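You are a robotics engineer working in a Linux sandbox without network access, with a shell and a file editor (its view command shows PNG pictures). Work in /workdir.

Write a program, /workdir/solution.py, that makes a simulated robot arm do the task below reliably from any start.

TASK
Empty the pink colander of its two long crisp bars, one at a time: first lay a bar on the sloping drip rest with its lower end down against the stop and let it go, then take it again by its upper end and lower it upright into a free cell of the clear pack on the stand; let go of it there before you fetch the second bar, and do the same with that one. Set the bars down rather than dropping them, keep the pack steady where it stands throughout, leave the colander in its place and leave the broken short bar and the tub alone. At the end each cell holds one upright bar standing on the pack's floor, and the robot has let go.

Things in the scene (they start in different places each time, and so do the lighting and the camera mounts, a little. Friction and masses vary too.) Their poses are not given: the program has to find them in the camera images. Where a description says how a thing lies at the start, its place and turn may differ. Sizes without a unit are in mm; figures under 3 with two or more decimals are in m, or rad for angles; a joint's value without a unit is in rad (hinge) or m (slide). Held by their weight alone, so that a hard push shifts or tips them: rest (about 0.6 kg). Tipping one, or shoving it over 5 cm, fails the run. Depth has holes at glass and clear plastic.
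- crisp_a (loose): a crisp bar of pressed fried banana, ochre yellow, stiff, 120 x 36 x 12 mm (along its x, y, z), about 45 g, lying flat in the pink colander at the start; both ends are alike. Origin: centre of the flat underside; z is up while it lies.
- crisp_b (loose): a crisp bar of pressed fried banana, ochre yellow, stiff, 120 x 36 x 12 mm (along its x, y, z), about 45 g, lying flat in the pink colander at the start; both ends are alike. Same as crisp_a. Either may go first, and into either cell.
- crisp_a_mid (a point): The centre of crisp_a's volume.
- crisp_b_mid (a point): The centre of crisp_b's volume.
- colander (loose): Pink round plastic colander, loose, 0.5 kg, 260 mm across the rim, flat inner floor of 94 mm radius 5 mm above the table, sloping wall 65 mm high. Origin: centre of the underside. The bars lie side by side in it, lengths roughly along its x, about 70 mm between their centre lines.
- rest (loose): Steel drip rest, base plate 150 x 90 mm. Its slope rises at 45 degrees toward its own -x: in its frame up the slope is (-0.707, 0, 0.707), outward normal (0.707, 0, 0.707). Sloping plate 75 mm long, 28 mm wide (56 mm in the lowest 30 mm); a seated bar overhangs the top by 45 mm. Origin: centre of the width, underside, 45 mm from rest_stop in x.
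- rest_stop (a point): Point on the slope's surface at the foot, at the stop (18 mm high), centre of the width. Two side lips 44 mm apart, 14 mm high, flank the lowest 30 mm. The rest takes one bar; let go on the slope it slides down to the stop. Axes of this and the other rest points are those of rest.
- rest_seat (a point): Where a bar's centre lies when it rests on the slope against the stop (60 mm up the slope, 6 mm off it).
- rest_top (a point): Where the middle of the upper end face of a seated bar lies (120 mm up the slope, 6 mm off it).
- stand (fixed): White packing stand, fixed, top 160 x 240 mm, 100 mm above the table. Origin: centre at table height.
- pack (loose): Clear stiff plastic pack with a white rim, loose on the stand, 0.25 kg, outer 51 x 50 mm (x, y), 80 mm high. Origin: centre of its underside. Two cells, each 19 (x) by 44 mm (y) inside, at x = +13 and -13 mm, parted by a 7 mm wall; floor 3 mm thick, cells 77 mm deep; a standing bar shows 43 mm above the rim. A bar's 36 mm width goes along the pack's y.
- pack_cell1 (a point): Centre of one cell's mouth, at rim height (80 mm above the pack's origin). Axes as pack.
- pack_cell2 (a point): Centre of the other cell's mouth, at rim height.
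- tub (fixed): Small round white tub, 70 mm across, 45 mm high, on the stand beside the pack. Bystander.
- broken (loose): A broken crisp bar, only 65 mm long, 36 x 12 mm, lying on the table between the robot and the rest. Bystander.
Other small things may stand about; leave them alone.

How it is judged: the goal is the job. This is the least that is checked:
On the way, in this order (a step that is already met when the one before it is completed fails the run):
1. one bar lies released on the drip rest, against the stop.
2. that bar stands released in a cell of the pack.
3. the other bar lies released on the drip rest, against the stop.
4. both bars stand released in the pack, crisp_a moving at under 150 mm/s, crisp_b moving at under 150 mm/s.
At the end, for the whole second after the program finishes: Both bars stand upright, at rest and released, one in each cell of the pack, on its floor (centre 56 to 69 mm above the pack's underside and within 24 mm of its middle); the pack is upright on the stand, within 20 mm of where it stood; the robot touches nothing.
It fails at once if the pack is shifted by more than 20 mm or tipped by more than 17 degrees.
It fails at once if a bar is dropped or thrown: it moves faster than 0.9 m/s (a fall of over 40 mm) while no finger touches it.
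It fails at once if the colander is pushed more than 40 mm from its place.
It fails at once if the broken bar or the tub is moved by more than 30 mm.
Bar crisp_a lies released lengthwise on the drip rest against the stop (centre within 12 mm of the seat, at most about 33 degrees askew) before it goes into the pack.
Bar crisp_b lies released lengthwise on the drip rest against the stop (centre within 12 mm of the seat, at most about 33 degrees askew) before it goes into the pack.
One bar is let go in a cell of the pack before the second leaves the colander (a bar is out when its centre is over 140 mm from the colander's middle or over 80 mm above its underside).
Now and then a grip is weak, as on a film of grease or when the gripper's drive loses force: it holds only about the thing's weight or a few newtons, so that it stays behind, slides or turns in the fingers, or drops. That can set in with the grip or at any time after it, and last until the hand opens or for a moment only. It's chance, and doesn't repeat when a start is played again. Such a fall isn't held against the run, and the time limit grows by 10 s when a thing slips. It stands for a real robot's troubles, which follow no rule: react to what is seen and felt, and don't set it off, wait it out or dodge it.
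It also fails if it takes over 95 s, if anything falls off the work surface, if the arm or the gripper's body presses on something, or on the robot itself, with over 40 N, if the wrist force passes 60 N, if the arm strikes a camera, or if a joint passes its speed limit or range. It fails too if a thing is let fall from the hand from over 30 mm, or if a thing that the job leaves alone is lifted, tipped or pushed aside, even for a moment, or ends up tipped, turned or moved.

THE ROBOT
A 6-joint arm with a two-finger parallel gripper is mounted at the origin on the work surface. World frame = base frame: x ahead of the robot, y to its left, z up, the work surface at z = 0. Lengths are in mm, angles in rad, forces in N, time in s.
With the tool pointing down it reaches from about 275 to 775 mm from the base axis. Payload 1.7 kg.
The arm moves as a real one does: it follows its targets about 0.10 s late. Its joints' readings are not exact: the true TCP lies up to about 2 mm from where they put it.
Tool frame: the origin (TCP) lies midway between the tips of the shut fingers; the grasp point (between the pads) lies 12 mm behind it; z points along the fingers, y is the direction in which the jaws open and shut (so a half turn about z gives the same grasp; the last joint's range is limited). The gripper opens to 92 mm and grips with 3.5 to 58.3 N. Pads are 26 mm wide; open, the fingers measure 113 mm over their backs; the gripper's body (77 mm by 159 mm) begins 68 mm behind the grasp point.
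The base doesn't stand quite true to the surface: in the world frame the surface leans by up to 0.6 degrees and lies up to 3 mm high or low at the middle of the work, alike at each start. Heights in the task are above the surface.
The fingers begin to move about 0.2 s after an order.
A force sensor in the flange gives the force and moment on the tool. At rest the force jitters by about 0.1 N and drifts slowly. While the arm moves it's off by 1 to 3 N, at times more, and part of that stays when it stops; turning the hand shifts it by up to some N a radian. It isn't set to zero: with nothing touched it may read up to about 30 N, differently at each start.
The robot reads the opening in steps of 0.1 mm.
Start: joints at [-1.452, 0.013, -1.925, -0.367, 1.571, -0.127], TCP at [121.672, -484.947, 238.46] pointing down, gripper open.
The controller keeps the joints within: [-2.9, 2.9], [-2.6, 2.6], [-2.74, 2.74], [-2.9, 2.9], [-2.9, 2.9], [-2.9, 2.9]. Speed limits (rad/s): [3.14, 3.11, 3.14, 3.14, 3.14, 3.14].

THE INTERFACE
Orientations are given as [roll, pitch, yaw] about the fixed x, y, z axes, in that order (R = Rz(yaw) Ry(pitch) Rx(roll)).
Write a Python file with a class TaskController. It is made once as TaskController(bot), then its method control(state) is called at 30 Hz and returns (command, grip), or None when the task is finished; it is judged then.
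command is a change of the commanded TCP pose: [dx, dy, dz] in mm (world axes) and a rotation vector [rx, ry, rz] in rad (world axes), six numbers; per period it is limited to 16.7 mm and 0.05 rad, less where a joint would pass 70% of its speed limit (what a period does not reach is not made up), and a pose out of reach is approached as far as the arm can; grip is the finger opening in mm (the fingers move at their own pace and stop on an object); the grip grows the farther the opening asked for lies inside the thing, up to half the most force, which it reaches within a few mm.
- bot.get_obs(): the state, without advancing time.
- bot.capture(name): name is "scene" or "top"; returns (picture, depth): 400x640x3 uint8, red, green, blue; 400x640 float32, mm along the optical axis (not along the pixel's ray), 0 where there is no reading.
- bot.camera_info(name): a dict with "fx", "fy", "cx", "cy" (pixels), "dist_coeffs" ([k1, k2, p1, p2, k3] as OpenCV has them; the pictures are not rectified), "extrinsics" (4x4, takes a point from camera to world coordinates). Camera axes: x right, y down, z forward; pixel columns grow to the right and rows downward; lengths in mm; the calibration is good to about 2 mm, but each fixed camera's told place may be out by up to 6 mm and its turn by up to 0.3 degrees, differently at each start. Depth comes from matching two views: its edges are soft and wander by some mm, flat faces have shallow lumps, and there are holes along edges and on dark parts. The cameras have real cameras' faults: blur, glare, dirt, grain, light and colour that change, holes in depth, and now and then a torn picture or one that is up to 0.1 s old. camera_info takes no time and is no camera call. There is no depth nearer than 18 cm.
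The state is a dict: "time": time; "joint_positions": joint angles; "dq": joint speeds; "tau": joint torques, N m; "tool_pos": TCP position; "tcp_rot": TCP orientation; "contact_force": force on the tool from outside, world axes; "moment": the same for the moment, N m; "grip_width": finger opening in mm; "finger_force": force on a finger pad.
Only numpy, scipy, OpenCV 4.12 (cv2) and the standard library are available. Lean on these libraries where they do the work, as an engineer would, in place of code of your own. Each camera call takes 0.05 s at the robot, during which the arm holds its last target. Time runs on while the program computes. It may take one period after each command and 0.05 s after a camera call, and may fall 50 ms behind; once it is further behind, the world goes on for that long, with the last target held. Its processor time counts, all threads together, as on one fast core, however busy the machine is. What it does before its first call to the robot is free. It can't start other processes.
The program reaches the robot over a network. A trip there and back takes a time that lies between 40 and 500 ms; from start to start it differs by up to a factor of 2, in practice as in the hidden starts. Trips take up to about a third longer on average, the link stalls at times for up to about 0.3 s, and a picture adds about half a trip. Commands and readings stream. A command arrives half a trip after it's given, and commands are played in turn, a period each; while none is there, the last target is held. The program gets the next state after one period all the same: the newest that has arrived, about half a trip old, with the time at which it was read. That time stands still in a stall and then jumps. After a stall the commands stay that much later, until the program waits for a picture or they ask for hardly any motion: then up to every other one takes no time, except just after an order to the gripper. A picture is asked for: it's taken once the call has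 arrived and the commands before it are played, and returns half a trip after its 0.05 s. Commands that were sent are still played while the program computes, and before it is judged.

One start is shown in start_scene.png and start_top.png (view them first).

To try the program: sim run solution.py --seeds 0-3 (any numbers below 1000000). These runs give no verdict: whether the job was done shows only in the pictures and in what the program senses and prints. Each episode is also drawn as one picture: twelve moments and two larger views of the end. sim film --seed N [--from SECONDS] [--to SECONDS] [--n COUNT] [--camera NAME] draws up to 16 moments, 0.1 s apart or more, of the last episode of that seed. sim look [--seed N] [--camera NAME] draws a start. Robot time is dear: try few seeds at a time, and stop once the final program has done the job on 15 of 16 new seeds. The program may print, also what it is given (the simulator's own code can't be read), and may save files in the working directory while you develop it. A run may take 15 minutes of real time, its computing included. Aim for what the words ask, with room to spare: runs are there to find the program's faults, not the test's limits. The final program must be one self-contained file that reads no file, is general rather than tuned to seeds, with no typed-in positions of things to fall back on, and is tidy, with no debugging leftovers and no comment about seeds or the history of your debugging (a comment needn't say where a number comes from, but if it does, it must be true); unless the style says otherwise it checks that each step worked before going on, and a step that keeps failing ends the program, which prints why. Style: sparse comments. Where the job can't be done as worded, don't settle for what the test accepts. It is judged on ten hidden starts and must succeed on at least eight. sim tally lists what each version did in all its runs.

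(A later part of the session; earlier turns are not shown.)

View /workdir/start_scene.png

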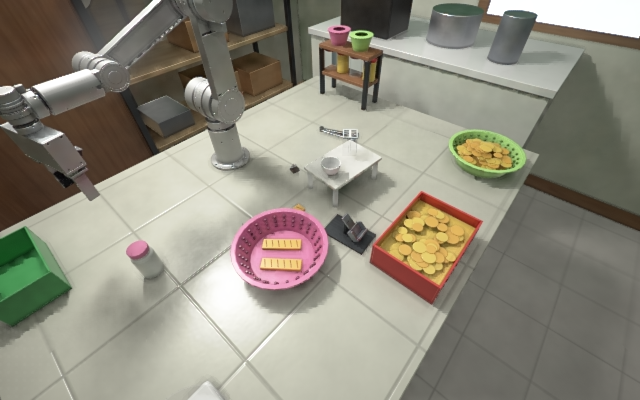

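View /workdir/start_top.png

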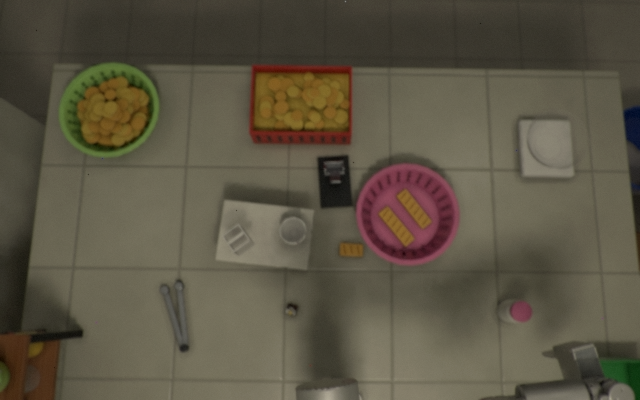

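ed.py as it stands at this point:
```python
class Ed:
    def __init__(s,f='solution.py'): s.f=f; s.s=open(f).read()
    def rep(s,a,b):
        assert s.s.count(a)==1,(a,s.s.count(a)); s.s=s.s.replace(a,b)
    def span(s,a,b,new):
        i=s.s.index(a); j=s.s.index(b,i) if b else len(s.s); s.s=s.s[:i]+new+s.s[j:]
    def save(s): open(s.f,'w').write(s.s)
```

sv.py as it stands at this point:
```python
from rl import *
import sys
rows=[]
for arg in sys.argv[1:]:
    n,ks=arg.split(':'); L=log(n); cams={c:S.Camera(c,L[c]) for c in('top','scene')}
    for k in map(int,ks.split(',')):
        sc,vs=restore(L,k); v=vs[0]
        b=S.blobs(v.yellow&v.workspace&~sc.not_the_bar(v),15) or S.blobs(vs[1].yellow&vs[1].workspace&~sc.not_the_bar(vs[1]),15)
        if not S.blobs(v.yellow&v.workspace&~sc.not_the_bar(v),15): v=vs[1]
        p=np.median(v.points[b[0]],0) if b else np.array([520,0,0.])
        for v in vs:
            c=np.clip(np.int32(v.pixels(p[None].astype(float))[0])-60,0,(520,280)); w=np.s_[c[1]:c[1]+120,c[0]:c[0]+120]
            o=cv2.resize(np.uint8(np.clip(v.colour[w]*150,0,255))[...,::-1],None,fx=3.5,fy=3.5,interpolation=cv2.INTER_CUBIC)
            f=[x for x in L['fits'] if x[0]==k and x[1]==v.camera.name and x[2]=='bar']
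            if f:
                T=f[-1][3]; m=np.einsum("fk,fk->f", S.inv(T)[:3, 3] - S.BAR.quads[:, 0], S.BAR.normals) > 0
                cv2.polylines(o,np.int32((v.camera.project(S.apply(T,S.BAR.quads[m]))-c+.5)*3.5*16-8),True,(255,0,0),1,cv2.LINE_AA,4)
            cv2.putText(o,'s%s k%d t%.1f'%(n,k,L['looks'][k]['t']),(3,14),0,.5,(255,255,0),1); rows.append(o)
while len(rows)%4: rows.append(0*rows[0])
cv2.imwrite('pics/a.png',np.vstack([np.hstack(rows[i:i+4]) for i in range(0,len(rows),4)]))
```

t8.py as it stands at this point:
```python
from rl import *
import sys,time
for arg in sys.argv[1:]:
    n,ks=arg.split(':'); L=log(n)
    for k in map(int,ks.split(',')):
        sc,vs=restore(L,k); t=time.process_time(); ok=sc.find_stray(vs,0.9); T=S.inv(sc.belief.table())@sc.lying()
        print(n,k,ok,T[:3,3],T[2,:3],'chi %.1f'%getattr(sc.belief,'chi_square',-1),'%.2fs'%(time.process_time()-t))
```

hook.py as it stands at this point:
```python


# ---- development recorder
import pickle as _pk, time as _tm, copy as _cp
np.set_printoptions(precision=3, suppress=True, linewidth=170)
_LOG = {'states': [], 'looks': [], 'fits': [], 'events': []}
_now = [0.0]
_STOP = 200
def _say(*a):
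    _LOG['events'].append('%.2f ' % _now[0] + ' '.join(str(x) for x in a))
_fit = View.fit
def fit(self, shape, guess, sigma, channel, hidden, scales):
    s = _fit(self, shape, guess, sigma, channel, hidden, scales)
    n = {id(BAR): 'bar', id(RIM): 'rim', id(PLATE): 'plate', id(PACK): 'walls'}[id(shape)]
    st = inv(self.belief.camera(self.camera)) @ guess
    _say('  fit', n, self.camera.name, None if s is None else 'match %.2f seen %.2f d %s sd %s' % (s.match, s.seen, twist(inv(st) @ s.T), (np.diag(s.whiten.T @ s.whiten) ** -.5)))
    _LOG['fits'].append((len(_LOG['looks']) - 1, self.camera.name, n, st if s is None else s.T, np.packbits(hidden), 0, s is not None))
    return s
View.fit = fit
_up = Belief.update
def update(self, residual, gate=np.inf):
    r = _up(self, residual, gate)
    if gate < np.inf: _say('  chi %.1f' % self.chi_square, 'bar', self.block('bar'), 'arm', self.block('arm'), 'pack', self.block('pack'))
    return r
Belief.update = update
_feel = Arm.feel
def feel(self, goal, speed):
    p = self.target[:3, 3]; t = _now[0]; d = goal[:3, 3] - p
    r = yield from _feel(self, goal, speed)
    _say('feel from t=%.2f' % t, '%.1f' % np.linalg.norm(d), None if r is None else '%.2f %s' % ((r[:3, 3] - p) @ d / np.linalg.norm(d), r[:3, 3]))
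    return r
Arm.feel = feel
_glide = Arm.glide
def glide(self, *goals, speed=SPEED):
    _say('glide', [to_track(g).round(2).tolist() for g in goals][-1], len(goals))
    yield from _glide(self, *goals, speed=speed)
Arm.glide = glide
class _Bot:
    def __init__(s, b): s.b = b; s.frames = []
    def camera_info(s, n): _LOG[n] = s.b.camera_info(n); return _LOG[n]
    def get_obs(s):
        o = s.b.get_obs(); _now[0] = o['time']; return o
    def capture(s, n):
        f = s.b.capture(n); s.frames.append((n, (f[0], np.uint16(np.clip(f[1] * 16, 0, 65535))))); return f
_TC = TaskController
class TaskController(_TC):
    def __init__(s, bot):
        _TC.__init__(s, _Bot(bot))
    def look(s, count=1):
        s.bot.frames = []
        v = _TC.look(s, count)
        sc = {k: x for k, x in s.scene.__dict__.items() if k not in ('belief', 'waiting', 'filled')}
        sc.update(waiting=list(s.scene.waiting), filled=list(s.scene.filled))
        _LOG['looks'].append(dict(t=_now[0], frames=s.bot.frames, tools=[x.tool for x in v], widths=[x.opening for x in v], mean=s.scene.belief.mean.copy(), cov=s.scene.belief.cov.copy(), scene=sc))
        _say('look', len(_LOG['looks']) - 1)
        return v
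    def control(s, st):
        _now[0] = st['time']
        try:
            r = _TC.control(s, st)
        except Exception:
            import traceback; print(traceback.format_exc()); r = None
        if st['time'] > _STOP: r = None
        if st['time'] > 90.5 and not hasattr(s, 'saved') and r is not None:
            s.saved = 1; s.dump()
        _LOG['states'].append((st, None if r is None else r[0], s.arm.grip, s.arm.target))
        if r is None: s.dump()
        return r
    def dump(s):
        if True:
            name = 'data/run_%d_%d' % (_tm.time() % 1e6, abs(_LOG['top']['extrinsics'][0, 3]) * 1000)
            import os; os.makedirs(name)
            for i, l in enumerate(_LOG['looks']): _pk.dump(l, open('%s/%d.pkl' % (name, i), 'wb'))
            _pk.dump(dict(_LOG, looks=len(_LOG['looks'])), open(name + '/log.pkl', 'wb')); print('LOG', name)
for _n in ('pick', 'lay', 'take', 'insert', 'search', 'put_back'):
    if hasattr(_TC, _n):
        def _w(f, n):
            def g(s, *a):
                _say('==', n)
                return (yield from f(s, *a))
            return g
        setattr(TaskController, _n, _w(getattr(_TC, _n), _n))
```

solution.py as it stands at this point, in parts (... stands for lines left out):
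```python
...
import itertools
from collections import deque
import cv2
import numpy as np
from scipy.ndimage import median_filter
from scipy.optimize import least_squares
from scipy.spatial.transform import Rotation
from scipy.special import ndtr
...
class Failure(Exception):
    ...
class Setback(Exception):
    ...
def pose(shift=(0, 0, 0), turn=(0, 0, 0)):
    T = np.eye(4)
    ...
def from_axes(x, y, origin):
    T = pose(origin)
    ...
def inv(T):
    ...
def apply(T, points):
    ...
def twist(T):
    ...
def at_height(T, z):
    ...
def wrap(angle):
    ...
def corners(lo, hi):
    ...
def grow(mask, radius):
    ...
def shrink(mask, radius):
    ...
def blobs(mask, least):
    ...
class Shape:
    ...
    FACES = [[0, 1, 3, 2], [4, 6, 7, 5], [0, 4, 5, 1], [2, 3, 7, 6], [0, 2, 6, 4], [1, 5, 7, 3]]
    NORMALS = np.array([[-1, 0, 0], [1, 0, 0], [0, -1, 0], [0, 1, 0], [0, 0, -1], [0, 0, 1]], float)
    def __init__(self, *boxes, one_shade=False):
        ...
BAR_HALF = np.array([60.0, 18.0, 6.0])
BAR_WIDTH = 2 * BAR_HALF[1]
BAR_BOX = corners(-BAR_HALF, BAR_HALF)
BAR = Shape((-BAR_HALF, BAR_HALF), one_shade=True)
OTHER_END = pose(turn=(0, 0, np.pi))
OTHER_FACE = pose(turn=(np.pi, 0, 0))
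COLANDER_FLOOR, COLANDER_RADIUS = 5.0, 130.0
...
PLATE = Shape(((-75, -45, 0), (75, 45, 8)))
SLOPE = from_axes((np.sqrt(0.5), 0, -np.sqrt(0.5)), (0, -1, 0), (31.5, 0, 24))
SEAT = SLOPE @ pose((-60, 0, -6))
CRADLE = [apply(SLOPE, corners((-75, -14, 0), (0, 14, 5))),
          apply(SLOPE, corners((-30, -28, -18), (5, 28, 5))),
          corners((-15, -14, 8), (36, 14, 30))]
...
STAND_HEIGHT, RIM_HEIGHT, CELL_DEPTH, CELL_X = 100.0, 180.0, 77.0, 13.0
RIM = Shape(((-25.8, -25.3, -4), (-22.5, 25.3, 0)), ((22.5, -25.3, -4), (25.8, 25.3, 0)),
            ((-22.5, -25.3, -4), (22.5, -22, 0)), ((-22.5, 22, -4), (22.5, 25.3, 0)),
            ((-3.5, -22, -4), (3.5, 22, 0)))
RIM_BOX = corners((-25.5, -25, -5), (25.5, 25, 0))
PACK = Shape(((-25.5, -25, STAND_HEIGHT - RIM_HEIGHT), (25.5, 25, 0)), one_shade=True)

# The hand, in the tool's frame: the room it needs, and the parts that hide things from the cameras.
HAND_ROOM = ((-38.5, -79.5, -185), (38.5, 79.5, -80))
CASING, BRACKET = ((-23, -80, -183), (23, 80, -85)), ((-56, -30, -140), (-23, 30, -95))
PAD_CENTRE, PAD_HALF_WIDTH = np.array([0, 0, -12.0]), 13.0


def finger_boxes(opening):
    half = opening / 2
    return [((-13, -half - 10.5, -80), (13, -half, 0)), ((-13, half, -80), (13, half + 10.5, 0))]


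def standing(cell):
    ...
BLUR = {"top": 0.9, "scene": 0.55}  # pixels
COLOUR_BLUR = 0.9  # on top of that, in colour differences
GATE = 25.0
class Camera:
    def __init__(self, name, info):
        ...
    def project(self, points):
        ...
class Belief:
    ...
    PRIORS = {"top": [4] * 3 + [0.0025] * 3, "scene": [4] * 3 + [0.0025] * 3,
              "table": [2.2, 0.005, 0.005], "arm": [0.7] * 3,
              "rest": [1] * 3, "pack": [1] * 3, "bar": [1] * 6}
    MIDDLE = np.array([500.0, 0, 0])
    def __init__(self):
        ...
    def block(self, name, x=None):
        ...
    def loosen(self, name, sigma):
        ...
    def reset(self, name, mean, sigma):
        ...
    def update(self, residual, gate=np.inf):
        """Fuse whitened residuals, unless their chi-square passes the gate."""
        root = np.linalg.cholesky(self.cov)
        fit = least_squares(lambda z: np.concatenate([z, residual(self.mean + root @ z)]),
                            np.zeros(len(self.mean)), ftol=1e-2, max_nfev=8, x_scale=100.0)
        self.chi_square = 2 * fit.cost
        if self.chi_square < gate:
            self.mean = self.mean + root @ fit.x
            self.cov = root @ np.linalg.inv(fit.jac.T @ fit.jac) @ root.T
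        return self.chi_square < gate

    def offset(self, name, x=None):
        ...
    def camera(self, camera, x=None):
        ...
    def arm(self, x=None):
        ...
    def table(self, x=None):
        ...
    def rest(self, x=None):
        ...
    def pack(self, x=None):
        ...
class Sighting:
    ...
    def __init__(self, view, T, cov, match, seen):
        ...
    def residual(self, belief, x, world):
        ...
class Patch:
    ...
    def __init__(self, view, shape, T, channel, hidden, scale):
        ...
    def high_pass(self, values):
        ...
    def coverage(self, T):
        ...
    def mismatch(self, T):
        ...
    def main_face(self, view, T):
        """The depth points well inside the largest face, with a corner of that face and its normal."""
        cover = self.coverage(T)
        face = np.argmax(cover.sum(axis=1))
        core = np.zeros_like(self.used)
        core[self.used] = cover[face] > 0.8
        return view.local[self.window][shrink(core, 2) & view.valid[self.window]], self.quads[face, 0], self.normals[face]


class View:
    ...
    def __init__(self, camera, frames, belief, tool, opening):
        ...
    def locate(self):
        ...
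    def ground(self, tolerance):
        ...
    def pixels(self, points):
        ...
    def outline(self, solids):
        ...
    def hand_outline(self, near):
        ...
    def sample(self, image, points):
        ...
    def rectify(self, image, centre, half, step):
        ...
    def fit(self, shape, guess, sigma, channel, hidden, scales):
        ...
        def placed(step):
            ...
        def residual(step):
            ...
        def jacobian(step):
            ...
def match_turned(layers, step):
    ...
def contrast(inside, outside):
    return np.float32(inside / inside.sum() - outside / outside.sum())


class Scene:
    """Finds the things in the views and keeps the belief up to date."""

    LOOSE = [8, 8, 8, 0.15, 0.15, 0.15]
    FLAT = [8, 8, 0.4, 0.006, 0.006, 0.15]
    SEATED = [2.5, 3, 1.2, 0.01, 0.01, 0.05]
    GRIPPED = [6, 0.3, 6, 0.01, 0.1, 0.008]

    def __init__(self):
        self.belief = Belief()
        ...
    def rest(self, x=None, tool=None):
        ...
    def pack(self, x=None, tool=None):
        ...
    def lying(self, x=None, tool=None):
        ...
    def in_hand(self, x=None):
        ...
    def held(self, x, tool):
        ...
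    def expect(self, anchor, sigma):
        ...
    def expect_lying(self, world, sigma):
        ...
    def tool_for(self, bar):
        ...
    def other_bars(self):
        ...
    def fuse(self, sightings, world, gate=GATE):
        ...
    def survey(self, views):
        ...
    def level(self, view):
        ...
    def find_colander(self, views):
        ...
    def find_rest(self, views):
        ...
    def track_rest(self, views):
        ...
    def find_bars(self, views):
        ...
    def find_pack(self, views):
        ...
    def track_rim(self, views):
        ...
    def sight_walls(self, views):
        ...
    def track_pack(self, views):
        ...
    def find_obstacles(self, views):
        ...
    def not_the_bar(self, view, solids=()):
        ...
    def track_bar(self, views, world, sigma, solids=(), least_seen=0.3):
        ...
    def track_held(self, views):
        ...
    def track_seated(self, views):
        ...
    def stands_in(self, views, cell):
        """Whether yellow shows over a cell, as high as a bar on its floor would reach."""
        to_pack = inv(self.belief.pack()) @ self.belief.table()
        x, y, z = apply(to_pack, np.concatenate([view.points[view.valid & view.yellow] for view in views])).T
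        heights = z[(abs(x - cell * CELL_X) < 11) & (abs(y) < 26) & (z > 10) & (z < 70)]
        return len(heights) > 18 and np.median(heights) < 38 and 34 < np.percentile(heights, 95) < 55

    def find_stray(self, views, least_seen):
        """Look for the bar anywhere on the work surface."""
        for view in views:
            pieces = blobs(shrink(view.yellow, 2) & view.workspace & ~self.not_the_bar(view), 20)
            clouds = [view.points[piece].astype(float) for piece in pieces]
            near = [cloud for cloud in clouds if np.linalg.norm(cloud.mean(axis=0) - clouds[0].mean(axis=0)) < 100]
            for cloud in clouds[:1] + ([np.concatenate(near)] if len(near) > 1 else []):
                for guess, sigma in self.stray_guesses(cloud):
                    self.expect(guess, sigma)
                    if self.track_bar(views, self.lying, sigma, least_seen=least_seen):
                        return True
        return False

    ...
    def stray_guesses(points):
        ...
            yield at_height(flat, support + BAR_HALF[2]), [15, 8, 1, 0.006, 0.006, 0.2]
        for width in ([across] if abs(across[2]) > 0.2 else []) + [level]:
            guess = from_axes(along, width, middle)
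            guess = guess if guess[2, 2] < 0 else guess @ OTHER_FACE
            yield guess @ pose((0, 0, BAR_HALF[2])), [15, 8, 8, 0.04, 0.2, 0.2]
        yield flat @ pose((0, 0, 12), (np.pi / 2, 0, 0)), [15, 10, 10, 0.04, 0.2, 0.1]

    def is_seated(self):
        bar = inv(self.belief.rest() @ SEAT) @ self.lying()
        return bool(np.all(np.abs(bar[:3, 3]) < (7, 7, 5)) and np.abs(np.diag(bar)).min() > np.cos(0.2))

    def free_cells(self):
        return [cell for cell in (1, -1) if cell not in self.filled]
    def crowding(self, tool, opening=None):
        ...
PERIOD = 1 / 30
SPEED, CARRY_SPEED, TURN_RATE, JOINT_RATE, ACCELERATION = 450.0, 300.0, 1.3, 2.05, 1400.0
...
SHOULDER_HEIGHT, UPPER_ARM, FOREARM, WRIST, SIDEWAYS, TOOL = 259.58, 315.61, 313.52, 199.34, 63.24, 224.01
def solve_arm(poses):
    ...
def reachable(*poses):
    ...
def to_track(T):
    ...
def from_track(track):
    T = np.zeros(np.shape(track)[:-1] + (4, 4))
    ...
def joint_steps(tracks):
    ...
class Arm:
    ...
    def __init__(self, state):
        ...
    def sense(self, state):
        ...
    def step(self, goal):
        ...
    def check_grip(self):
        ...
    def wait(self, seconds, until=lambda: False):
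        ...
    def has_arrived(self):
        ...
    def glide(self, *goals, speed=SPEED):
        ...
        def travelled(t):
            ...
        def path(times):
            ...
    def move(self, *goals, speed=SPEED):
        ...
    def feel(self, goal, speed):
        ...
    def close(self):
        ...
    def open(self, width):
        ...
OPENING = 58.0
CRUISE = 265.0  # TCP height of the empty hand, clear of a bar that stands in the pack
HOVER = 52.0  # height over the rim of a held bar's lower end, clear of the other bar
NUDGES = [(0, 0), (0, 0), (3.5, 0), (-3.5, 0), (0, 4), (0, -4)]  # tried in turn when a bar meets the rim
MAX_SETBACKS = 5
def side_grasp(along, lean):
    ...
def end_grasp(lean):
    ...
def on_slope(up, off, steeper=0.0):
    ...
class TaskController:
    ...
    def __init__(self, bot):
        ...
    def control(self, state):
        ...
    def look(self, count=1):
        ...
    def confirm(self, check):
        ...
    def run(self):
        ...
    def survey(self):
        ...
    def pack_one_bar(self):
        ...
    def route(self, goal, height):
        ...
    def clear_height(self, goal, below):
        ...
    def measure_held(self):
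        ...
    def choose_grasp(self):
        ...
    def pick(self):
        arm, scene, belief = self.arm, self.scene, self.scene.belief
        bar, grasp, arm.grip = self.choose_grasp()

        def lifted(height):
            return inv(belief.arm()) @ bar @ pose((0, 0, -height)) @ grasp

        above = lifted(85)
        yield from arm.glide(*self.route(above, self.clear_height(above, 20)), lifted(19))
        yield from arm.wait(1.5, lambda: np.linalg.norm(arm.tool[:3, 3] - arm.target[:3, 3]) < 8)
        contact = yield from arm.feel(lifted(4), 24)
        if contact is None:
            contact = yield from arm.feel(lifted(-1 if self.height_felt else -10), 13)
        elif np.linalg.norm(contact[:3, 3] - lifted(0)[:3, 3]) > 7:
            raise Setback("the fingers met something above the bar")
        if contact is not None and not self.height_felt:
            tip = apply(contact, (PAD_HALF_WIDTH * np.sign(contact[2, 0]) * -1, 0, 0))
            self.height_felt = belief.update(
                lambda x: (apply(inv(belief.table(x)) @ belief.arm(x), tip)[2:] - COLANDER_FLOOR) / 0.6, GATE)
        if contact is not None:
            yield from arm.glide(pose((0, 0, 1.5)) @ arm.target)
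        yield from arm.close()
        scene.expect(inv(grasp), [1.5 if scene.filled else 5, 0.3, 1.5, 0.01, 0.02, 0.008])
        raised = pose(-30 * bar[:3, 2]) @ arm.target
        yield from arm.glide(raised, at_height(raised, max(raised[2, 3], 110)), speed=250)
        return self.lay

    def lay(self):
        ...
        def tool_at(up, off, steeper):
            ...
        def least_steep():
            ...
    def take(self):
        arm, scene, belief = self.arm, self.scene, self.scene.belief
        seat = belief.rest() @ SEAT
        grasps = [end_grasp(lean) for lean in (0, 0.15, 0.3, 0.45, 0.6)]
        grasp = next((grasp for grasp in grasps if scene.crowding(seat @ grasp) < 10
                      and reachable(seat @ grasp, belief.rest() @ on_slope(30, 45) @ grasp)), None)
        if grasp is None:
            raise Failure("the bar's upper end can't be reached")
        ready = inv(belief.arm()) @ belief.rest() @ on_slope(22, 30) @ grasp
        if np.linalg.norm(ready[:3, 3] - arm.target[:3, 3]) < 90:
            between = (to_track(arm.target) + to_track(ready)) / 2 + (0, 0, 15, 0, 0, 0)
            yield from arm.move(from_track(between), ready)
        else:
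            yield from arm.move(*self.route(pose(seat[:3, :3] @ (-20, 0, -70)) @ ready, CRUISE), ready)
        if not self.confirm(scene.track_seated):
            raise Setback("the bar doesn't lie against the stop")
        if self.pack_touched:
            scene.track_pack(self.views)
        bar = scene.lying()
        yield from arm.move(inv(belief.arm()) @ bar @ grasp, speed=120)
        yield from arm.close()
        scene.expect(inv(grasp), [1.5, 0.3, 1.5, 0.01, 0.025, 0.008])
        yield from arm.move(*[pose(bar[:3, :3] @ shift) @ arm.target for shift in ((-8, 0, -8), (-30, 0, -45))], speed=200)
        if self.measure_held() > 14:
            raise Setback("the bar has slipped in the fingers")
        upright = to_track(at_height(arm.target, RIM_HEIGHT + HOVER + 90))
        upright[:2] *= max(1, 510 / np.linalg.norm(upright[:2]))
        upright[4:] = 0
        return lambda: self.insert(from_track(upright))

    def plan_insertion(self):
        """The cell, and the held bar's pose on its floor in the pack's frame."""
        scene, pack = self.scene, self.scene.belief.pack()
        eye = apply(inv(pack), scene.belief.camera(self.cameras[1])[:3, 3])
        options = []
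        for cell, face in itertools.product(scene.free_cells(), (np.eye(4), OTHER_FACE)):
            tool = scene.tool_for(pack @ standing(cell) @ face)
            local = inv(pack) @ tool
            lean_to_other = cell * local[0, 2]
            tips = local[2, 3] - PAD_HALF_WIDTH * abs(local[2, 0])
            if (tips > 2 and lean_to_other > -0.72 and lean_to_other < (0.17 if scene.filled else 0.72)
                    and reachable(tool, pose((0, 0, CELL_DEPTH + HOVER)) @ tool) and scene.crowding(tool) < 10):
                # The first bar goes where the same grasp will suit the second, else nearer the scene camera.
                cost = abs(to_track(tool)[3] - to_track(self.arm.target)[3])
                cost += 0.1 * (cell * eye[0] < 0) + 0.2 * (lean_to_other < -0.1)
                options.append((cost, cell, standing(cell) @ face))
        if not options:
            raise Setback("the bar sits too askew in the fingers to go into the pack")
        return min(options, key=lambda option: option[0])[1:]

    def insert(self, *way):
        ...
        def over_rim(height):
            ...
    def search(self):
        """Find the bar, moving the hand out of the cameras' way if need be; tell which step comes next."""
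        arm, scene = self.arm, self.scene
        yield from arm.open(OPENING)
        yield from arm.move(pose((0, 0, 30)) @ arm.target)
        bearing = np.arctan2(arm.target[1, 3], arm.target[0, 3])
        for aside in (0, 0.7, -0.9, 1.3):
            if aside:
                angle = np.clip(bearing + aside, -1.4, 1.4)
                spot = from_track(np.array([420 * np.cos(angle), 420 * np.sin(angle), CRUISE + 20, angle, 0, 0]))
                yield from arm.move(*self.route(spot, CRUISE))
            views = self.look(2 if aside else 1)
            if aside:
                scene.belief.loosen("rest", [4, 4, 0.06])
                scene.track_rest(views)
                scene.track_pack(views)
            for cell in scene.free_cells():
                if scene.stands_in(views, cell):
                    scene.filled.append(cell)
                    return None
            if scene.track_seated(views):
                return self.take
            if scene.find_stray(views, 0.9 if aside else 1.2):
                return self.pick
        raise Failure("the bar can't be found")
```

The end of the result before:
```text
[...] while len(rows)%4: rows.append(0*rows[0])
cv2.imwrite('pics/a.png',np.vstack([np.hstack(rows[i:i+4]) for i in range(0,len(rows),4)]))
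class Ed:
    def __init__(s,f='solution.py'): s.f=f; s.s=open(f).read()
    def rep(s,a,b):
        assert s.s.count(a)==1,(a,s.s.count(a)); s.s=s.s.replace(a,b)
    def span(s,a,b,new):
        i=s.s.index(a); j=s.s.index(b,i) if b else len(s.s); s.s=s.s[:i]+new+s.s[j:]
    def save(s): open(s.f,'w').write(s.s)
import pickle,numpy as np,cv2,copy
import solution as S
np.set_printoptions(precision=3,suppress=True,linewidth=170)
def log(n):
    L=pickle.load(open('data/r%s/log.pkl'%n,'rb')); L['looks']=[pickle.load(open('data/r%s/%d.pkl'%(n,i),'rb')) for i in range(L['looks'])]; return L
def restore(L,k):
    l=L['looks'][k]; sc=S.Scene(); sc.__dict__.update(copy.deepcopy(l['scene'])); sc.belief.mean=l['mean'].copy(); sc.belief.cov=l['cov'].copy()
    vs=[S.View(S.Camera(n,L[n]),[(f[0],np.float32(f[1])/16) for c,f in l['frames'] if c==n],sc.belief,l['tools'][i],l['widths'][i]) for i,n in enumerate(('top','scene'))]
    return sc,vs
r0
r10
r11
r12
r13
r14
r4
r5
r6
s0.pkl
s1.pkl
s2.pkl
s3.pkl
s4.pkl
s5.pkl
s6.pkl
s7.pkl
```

```bash
cd /workdir && cp solution.py bak_v5.py && cat > e1.py <<'EOF'
from ed import Ed
e=Ed()
e.span('    def find_stray(self','    def is_seated(self)','''    def find_stray(self, views, clear_view):
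        """Look for the bar anywhere on the work surface; a leaning pose is trusted only from a clear view."""
        clouds = []
        for view in views:
            pieces = blobs(shrink(view.yellow, 2) & view.workspace & ~self.not_the_bar(view), 20)
            pieces = [view.points[piece].astype(float) for piece in pieces]
            near = [piece for piece in pieces if np.linalg.norm(piece.mean(axis=0) - pieces[0].mean(axis=0)) < 100]
            clouds += ([np.concatenate(near)] if len(near) > 1 else []) + pieces[:1]
        for guesses in (self.flat_guesses, self.leaning_guesses)[:1 + clear_view]:
            for guess, sigma in itertools.chain(*map(guesses, clouds)):
                self.expect(guess, sigma)
                if self.track_bar(views, self.lying, sigma, least_seen=0.7 if clear_view else 1.0):
                    return True
        return False

    def flat_guesses(self, points):
        """Poses for a bar that lies flat, with these points on part of its upper face."""
        centre, size, angle = cv2.minAreaRect(np.float32(points[:, :2]))
        support = COLANDER_FLOOR * (np.linalg.norm(centre - self.colander) < COLANDER_RADIUS - 30)
        height = np.median(points[:, 2]) - 2 * BAR_HALF[2]
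        support = STAND_HEIGHT if height > STAND_HEIGHT / 2 else support
        if abs(height - support) < 7:
            flat = pose((*centre, support + BAR_HALF[2]), (0, 0, np.radians(angle + 90 * (size[0] < size[1]))))
            unseen = BAR_HALF[0] - 4 - max(size) / 2
            for shift in (0,) if unseen < 10 else (unseen, -unseen, 0):
                yield flat @ pose((shift, 0, 0)) @ OTHER_FACE, [15, 8, 1, 0.006, 0.006, 0.2]

    @staticmethod
    def leaning_guesses(points):
        middle = points.mean(axis=0)
        along, across, _ = np.linalg.svd(points - middle, full_matrices=False)[2]
        middle += along * np.percentile((points - middle) @ along, (2, 98)).mean()
        level = np.cross((0, 0, 1), along) / np.hypot(*along[:2])
        for width in ([across] if abs(across[2]) > 0.2 else []) + [level]:
            guess = from_axes(along, width, middle)
            guess = guess if guess[2, 2] < 0 else guess @ OTHER_FACE
            yield guess @ pose((0, 0, BAR_HALF[2])), [15, 8, 8, 0.04, 0.2, 0.2]

''')
e.rep('scene.find_stray(views, 0.9 if aside else 1.2)','scene.find_stray(views, clear_view=bool(aside))')
e.save()
EOF
python3 e1.py; sed -i 's/sc.find_stray(vs,0.9)/sc.find_stray(vs,CL)/; s/^import sys,time/import sys,time,os; CL=bool(int(os.environ.get("CL",0)))/' t8.py
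for s in 11 12 13 14; do echo == $s; python3 show.py $s e | grep -E "==|look" | tr '\n' ';' ; echo; done
```

```text
== 11
0.90 look 0;0.90 == pick;8.54 == lay;11.28 == search;12.61 look 1;12.61 == pick;17.38 == lay;19.72 look 2;21.67 look 3;23.30 == take;25.52 look 4;28.23 look 5;28.23 == insert;30.91 == search;32.26 look 6;32.26 == pick;38.02 == lay;39.68 == search;41.21 look 7;41.21 == pick;46.49 == lay;49.14 look 8;51.05 look 9;53.58 == take;56.02 look 10;58.68 look 11;58.68 == insert;61.79 look 12;62.46 == search;63.94 look 13;63.94 == pick;70.01 == lay;72.47 == search;73.81 look 14;73.81 == pick;79.34 == lay;82.49 look 15;84.42 look 16;87.08 == take;
== 12
0.81 look 0;0.81 == pick;8.29 == lay;9.03 == search;10.42 look 1;10.42 == pick;
== 13
1.16 look 0;1.16 == pick;7.69 == lay;10.60 look 1;11.47 == search;13.10 look 2;13.10 == pick;15.84 == search;17.23 look 3;21.05 look 4;21.05 == pick;27.07 == lay;29.52 look 5;31.54 look 6;34.00 == take;36.31 look 7;39.28 look 8;39.28 == insert;40.38 == search;42.17 look 9;42.17 == pick;47.20 == lay;48.54 == search;50.19 look 10;50.19 == pick;55.06 == lay;57.35 look 11;59.39 look 12;61.85 == take;64.12 look 13;67.29 look 14;67.29 == insert;68.92 == search;70.40 look 15;72.90 look 16;72.90 == pick;
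== 14
0.98 look 0;0.98 == pick;8.50 == lay;10.49 == search;12.12 look 1;12.12 == pick;17.14 == lay;19.53 look 2;21.62 look 3;24.03 == take;26.38 look 4;28.49 == search;30.19 look 5;30.19 == take;31.70 look 6;34.80 look 7;34.80 == insert;37.47 == search;39.03 look 8;41.17 look 9;41.17 == pick;47.34 == lay;48.67 == search;50.15 look 10;50.15 == pick;
```

```bash
cd /workdir && echo first; CL=0 python3 t8.py 11:1,6,7,13,14 12:1 13:2,3,9,10,15 14:1,8,10; echo parked; CL=1 python3 t8.py 13:4,16 14:9; python3 sv.py 12:1 13:2,4,16 14:9,10
```

View /workdir/pics/a.png

```text
first
11 1 True [ 744.549 -245.595    6.505] [-0.002  0.    -1.   ] chi 15.7 0.18s
11 6 True [ 423.15  -162.769    8.431] [ 0.003  0.    -1.   ] chi 21.8 0.15s
11 7 True [ 761.102 -177.88     5.939] [-0.001 -0.    -1.   ] chi 7.1 0.13s
11 13 False [-2.581 -0.03  63.92 ] [1.    0.001 0.003] chi -1.0 0.01s
11 14 True [636.654  47.703   6.105] [-0.001  0.    -1.   ] chi 4.1 0.06s
12 1 True [ 430.097 -353.659   10.619] [-0.  0. -1.] chi 8.9 0.09s
13 2 True [ 779.268 -192.432    4.906] [-0.  0. -1.] chi 9.3 0.33s
13 3 True [ 779.106 -193.132    6.202] [-0. -0. -1.] chi 2.1 0.15s
13 9 True [ 793.384 -109.245    5.954] [ 0.  0. -1.] chi 1.4 0.11s
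13 10 True [718.953 -97.68    5.878] [-0.  0. -1.] chi 0.8 0.09s
13 15 False [ 489.488 -122.582    6.   ] [ 0.  0. -1.] chi -1.0 0.17s
14 1 True [530.371 -56.019   6.478] [-0.001  0.    -1.   ] chi 2.1 0.05s
14 8 False [280.525 360.888   6.   ] [ 0.  0. -1.] chi -1.0 0.02s
14 10 True [319.831 215.398   6.252] [-0.001  0.    -1.   ] chi 2.8 0.12s
parked
13 4 True [ 779.167 -192.745    5.432] [-0.001  0.    -1.   ] chi 4.6 0.33s
13 16 False [ 492.796 -120.835    3.38 ] [ 0.02  0.   -1.  ] chi -1.0 0.28s
14 9 True [277.974 364.09    6.236] [-0.001  0.    -1.   ] chi 1.7 0.11s
```

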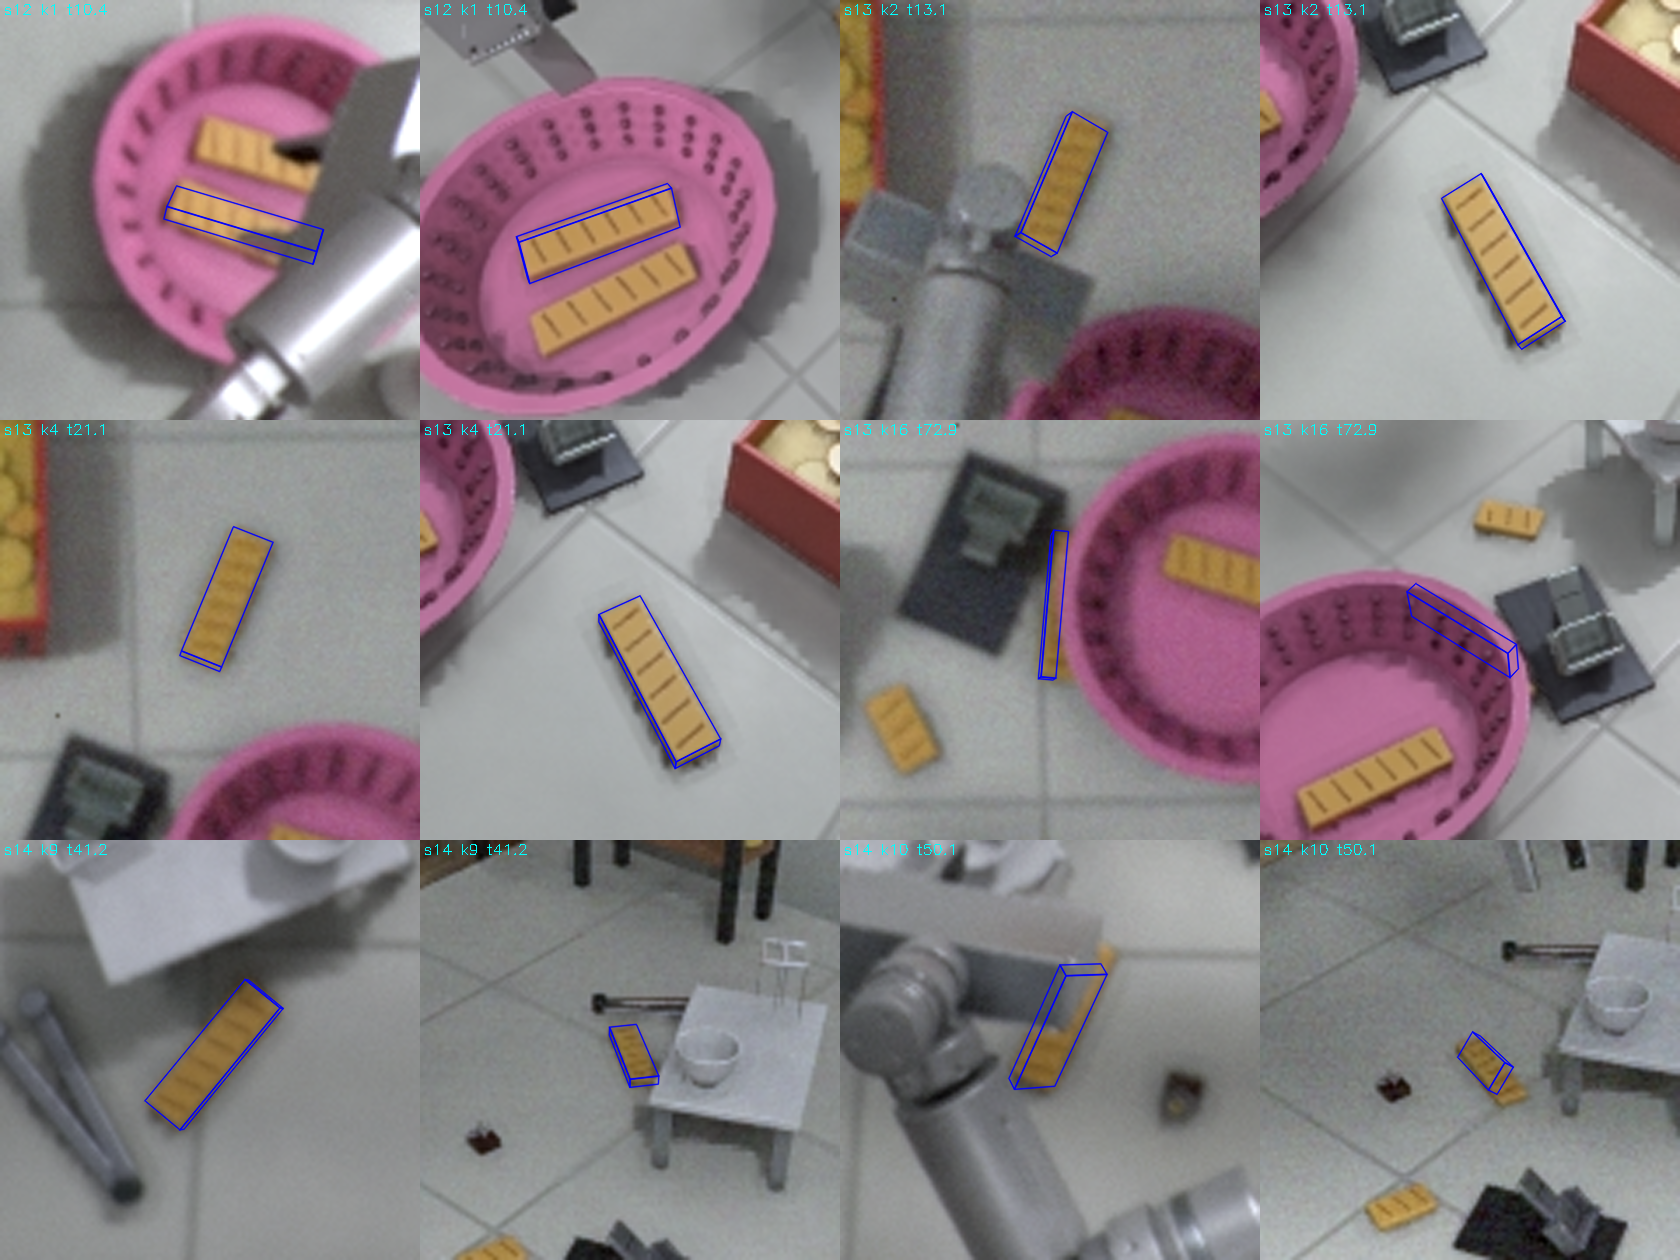

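```bash
cd /workdir && CL=1 python3 t8.py 11:13; cat > e2.py <<'EOF'
from ed import Ed
e=Ed()
e.rep('''        self.chi_square = 2 * fit.cost
        if self.chi_square < gate:
            self.mean = self.mean + root @ fit.x
            self.cov = root @ np.linalg.inv(fit.jac.T @ fit.jac) @ root.T
        return self.chi_square < gate
''','''        if 2 * fit.cost >= gate:
            return False
        self.mean = self.mean + root @ fit.x
        self.cov = root @ np.linalg.inv(fit.jac.T @ fit.jac) @ root.T
        return True
''')
e.rep('''    half = opening / 2
    return [((-13, -half - 10.5, -80), (13, -half, 0)), ((-13, half, -80), (13, half + 10.5, 0))]
''','''    return [((-PAD_HALF_WIDTH, y, -80), (PAD_HALF_WIDTH, y + FINGER_THICKNESS, 0))
            for y in (-opening / 2 - FINGER_THICKNESS, opening / 2)]
''')
e.rep('PAD_CENTRE, PAD_HALF_WIDTH = np.array([0, 0, -12.0]), 13.0','PAD_CENTRE, PAD_HALF_WIDTH, FINGER_THICKNESS = np.array([0, 0, -12.0]), 13.0, 10.5')
e.rep('(PAD_HALF_WIDTH * np.sign(contact[2, 0]) * -1, 0, 0)','(-PAD_HALF_WIDTH * np.sign(contact[2, 0]), 0, 0)')
e.rep('''        return view.local[self.window][shrink(core, 2) & view.valid[self.window]], self.quads[face, 0], self.normals[face]
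''','''        surface = view.local[self.window][shrink(core, 2) & view.valid[self.window]]
        return surface, self.quads[face, 0], self.normals[face]
''')
e.rep('''        yield from arm.move(*[pose(bar[:3, :3] @ shift) @ arm.target for shift in ((-8, 0, -8), (-30, 0, -45))], speed=200)
''','''        way_out = [pose(bar[:3, :3] @ shift) @ arm.target for shift in ((-8, 0, -8), (-30, 0, -45))]
        yield from arm.move(*way_out, speed=200)
''')
e.rep('''            if (tips > 2 and lean_to_other > -0.72 and lean_to_other < (0.17 if scene.filled else 0.72)
''','''            if (tips > 2 and -0.72 < lean_to_other < (0.17 if scene.filled else 0.72)
''')
e.rep('''    LOOSE = [8, 8, 8, 0.15, 0.15, 0.15]
''','''    # How far a bar's pose may be out, along and about its own axes.
    LOOSE = [8, 8, 8, 0.15, 0.15, 0.15]
''')
e.save()
h=Ed('hook.py')
h.rep('''    r = _up(self, residual, gate)
    if gate < np.inf: _say('  chi %.1f' % self.chi_square,''','''    r = _up(self, residual, gate)
    if gate < np.inf: _say('  chi %.1f %s' % (np.sum(residual(self.mean) ** 2), r),''')
h.save()
EOF
python3 e2.py; awk 'length>120{print FILENAME": "FNR": "length}' solution.py; python3 -m pyflakes solution.py 2>&1 | head; python3 - <<'EOF'
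import re
s=open('/workdir/solution.py').read()
import collections
names=re.findall(r'def (\w+)',s)+re.findall(r'\b([A-Z][A-Z_]{2,})\b',s)+re.findall(r'self\.(\w+)',s)
for n in set(names):
    if len(re.findall(r'\b'+n+r'\b',s))<2: print('single',n)
EOF
sim tally | tail -30
```

```text
11 13 True [ 365.515 -325.681  210.671] [ 0.324 -0.914 -0.244] chi 7.2 0.33s
single control
single CC_STAT_AREA
single MORPH_ELLIPSE
single YXZ
single INTER_LINEAR
single TM_CCORR
version 1, cap.py: 8 runs, on seeds 0-7; peak wrist force 0 N, highest fall 0 mm, largest shift of a thing to be left alone 0 mm
version 2, dev.py: 1 runs, on seeds 0; peak wrist force 8 N, highest fall 0 mm, largest shift of a thing to be left alone 1 mm
version 3, dev.py: 1 runs, on seeds 0; peak wrist force 8 N, highest fall 0 mm, largest shift of a thing to be left alone 1 mm
version 4, dev.py: 2 runs, on seeds 1,3; peak wrist force 13 N, highest fall 0 mm, largest shift of a thing to be left alone 1 mm
version 5, dev.py: 1 runs, on seeds 3; peak wrist force 13 N, highest fall 0 mm, largest shift of a thing to be left alone 1 mm
version 6, dev.py: 4 runs, on seeds 1-2,6-7; peak wrist force 16 N, highest fall 9 mm, largest shift of a thing to be left alone 24 mm
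version 7, dev.py: 4 runs, on seeds 0,4-6; peak wrist force 16 N, highest fall 4 mm, largest shift of a thing to be left alone 2 mm
version 8, dev.py: 3 runs, on seeds 0,4-5; peak wrist force 14 N, highest fall 0 mm, largest shift of a thing to be left alone 2 mm
version 9, dev.py: 4 runs, on seeds 10-13; peak wrist force 17 N, highest fall 98 mm, largest shift of a thing to be left alone 5 mm
version 10, dev.py: 4 runs, on seeds 11-14; peak wrist force 21 N, highest fall 139 mm, largest shift of a thing to be left alone 2 mm
The program as it stands hasn't run.
```

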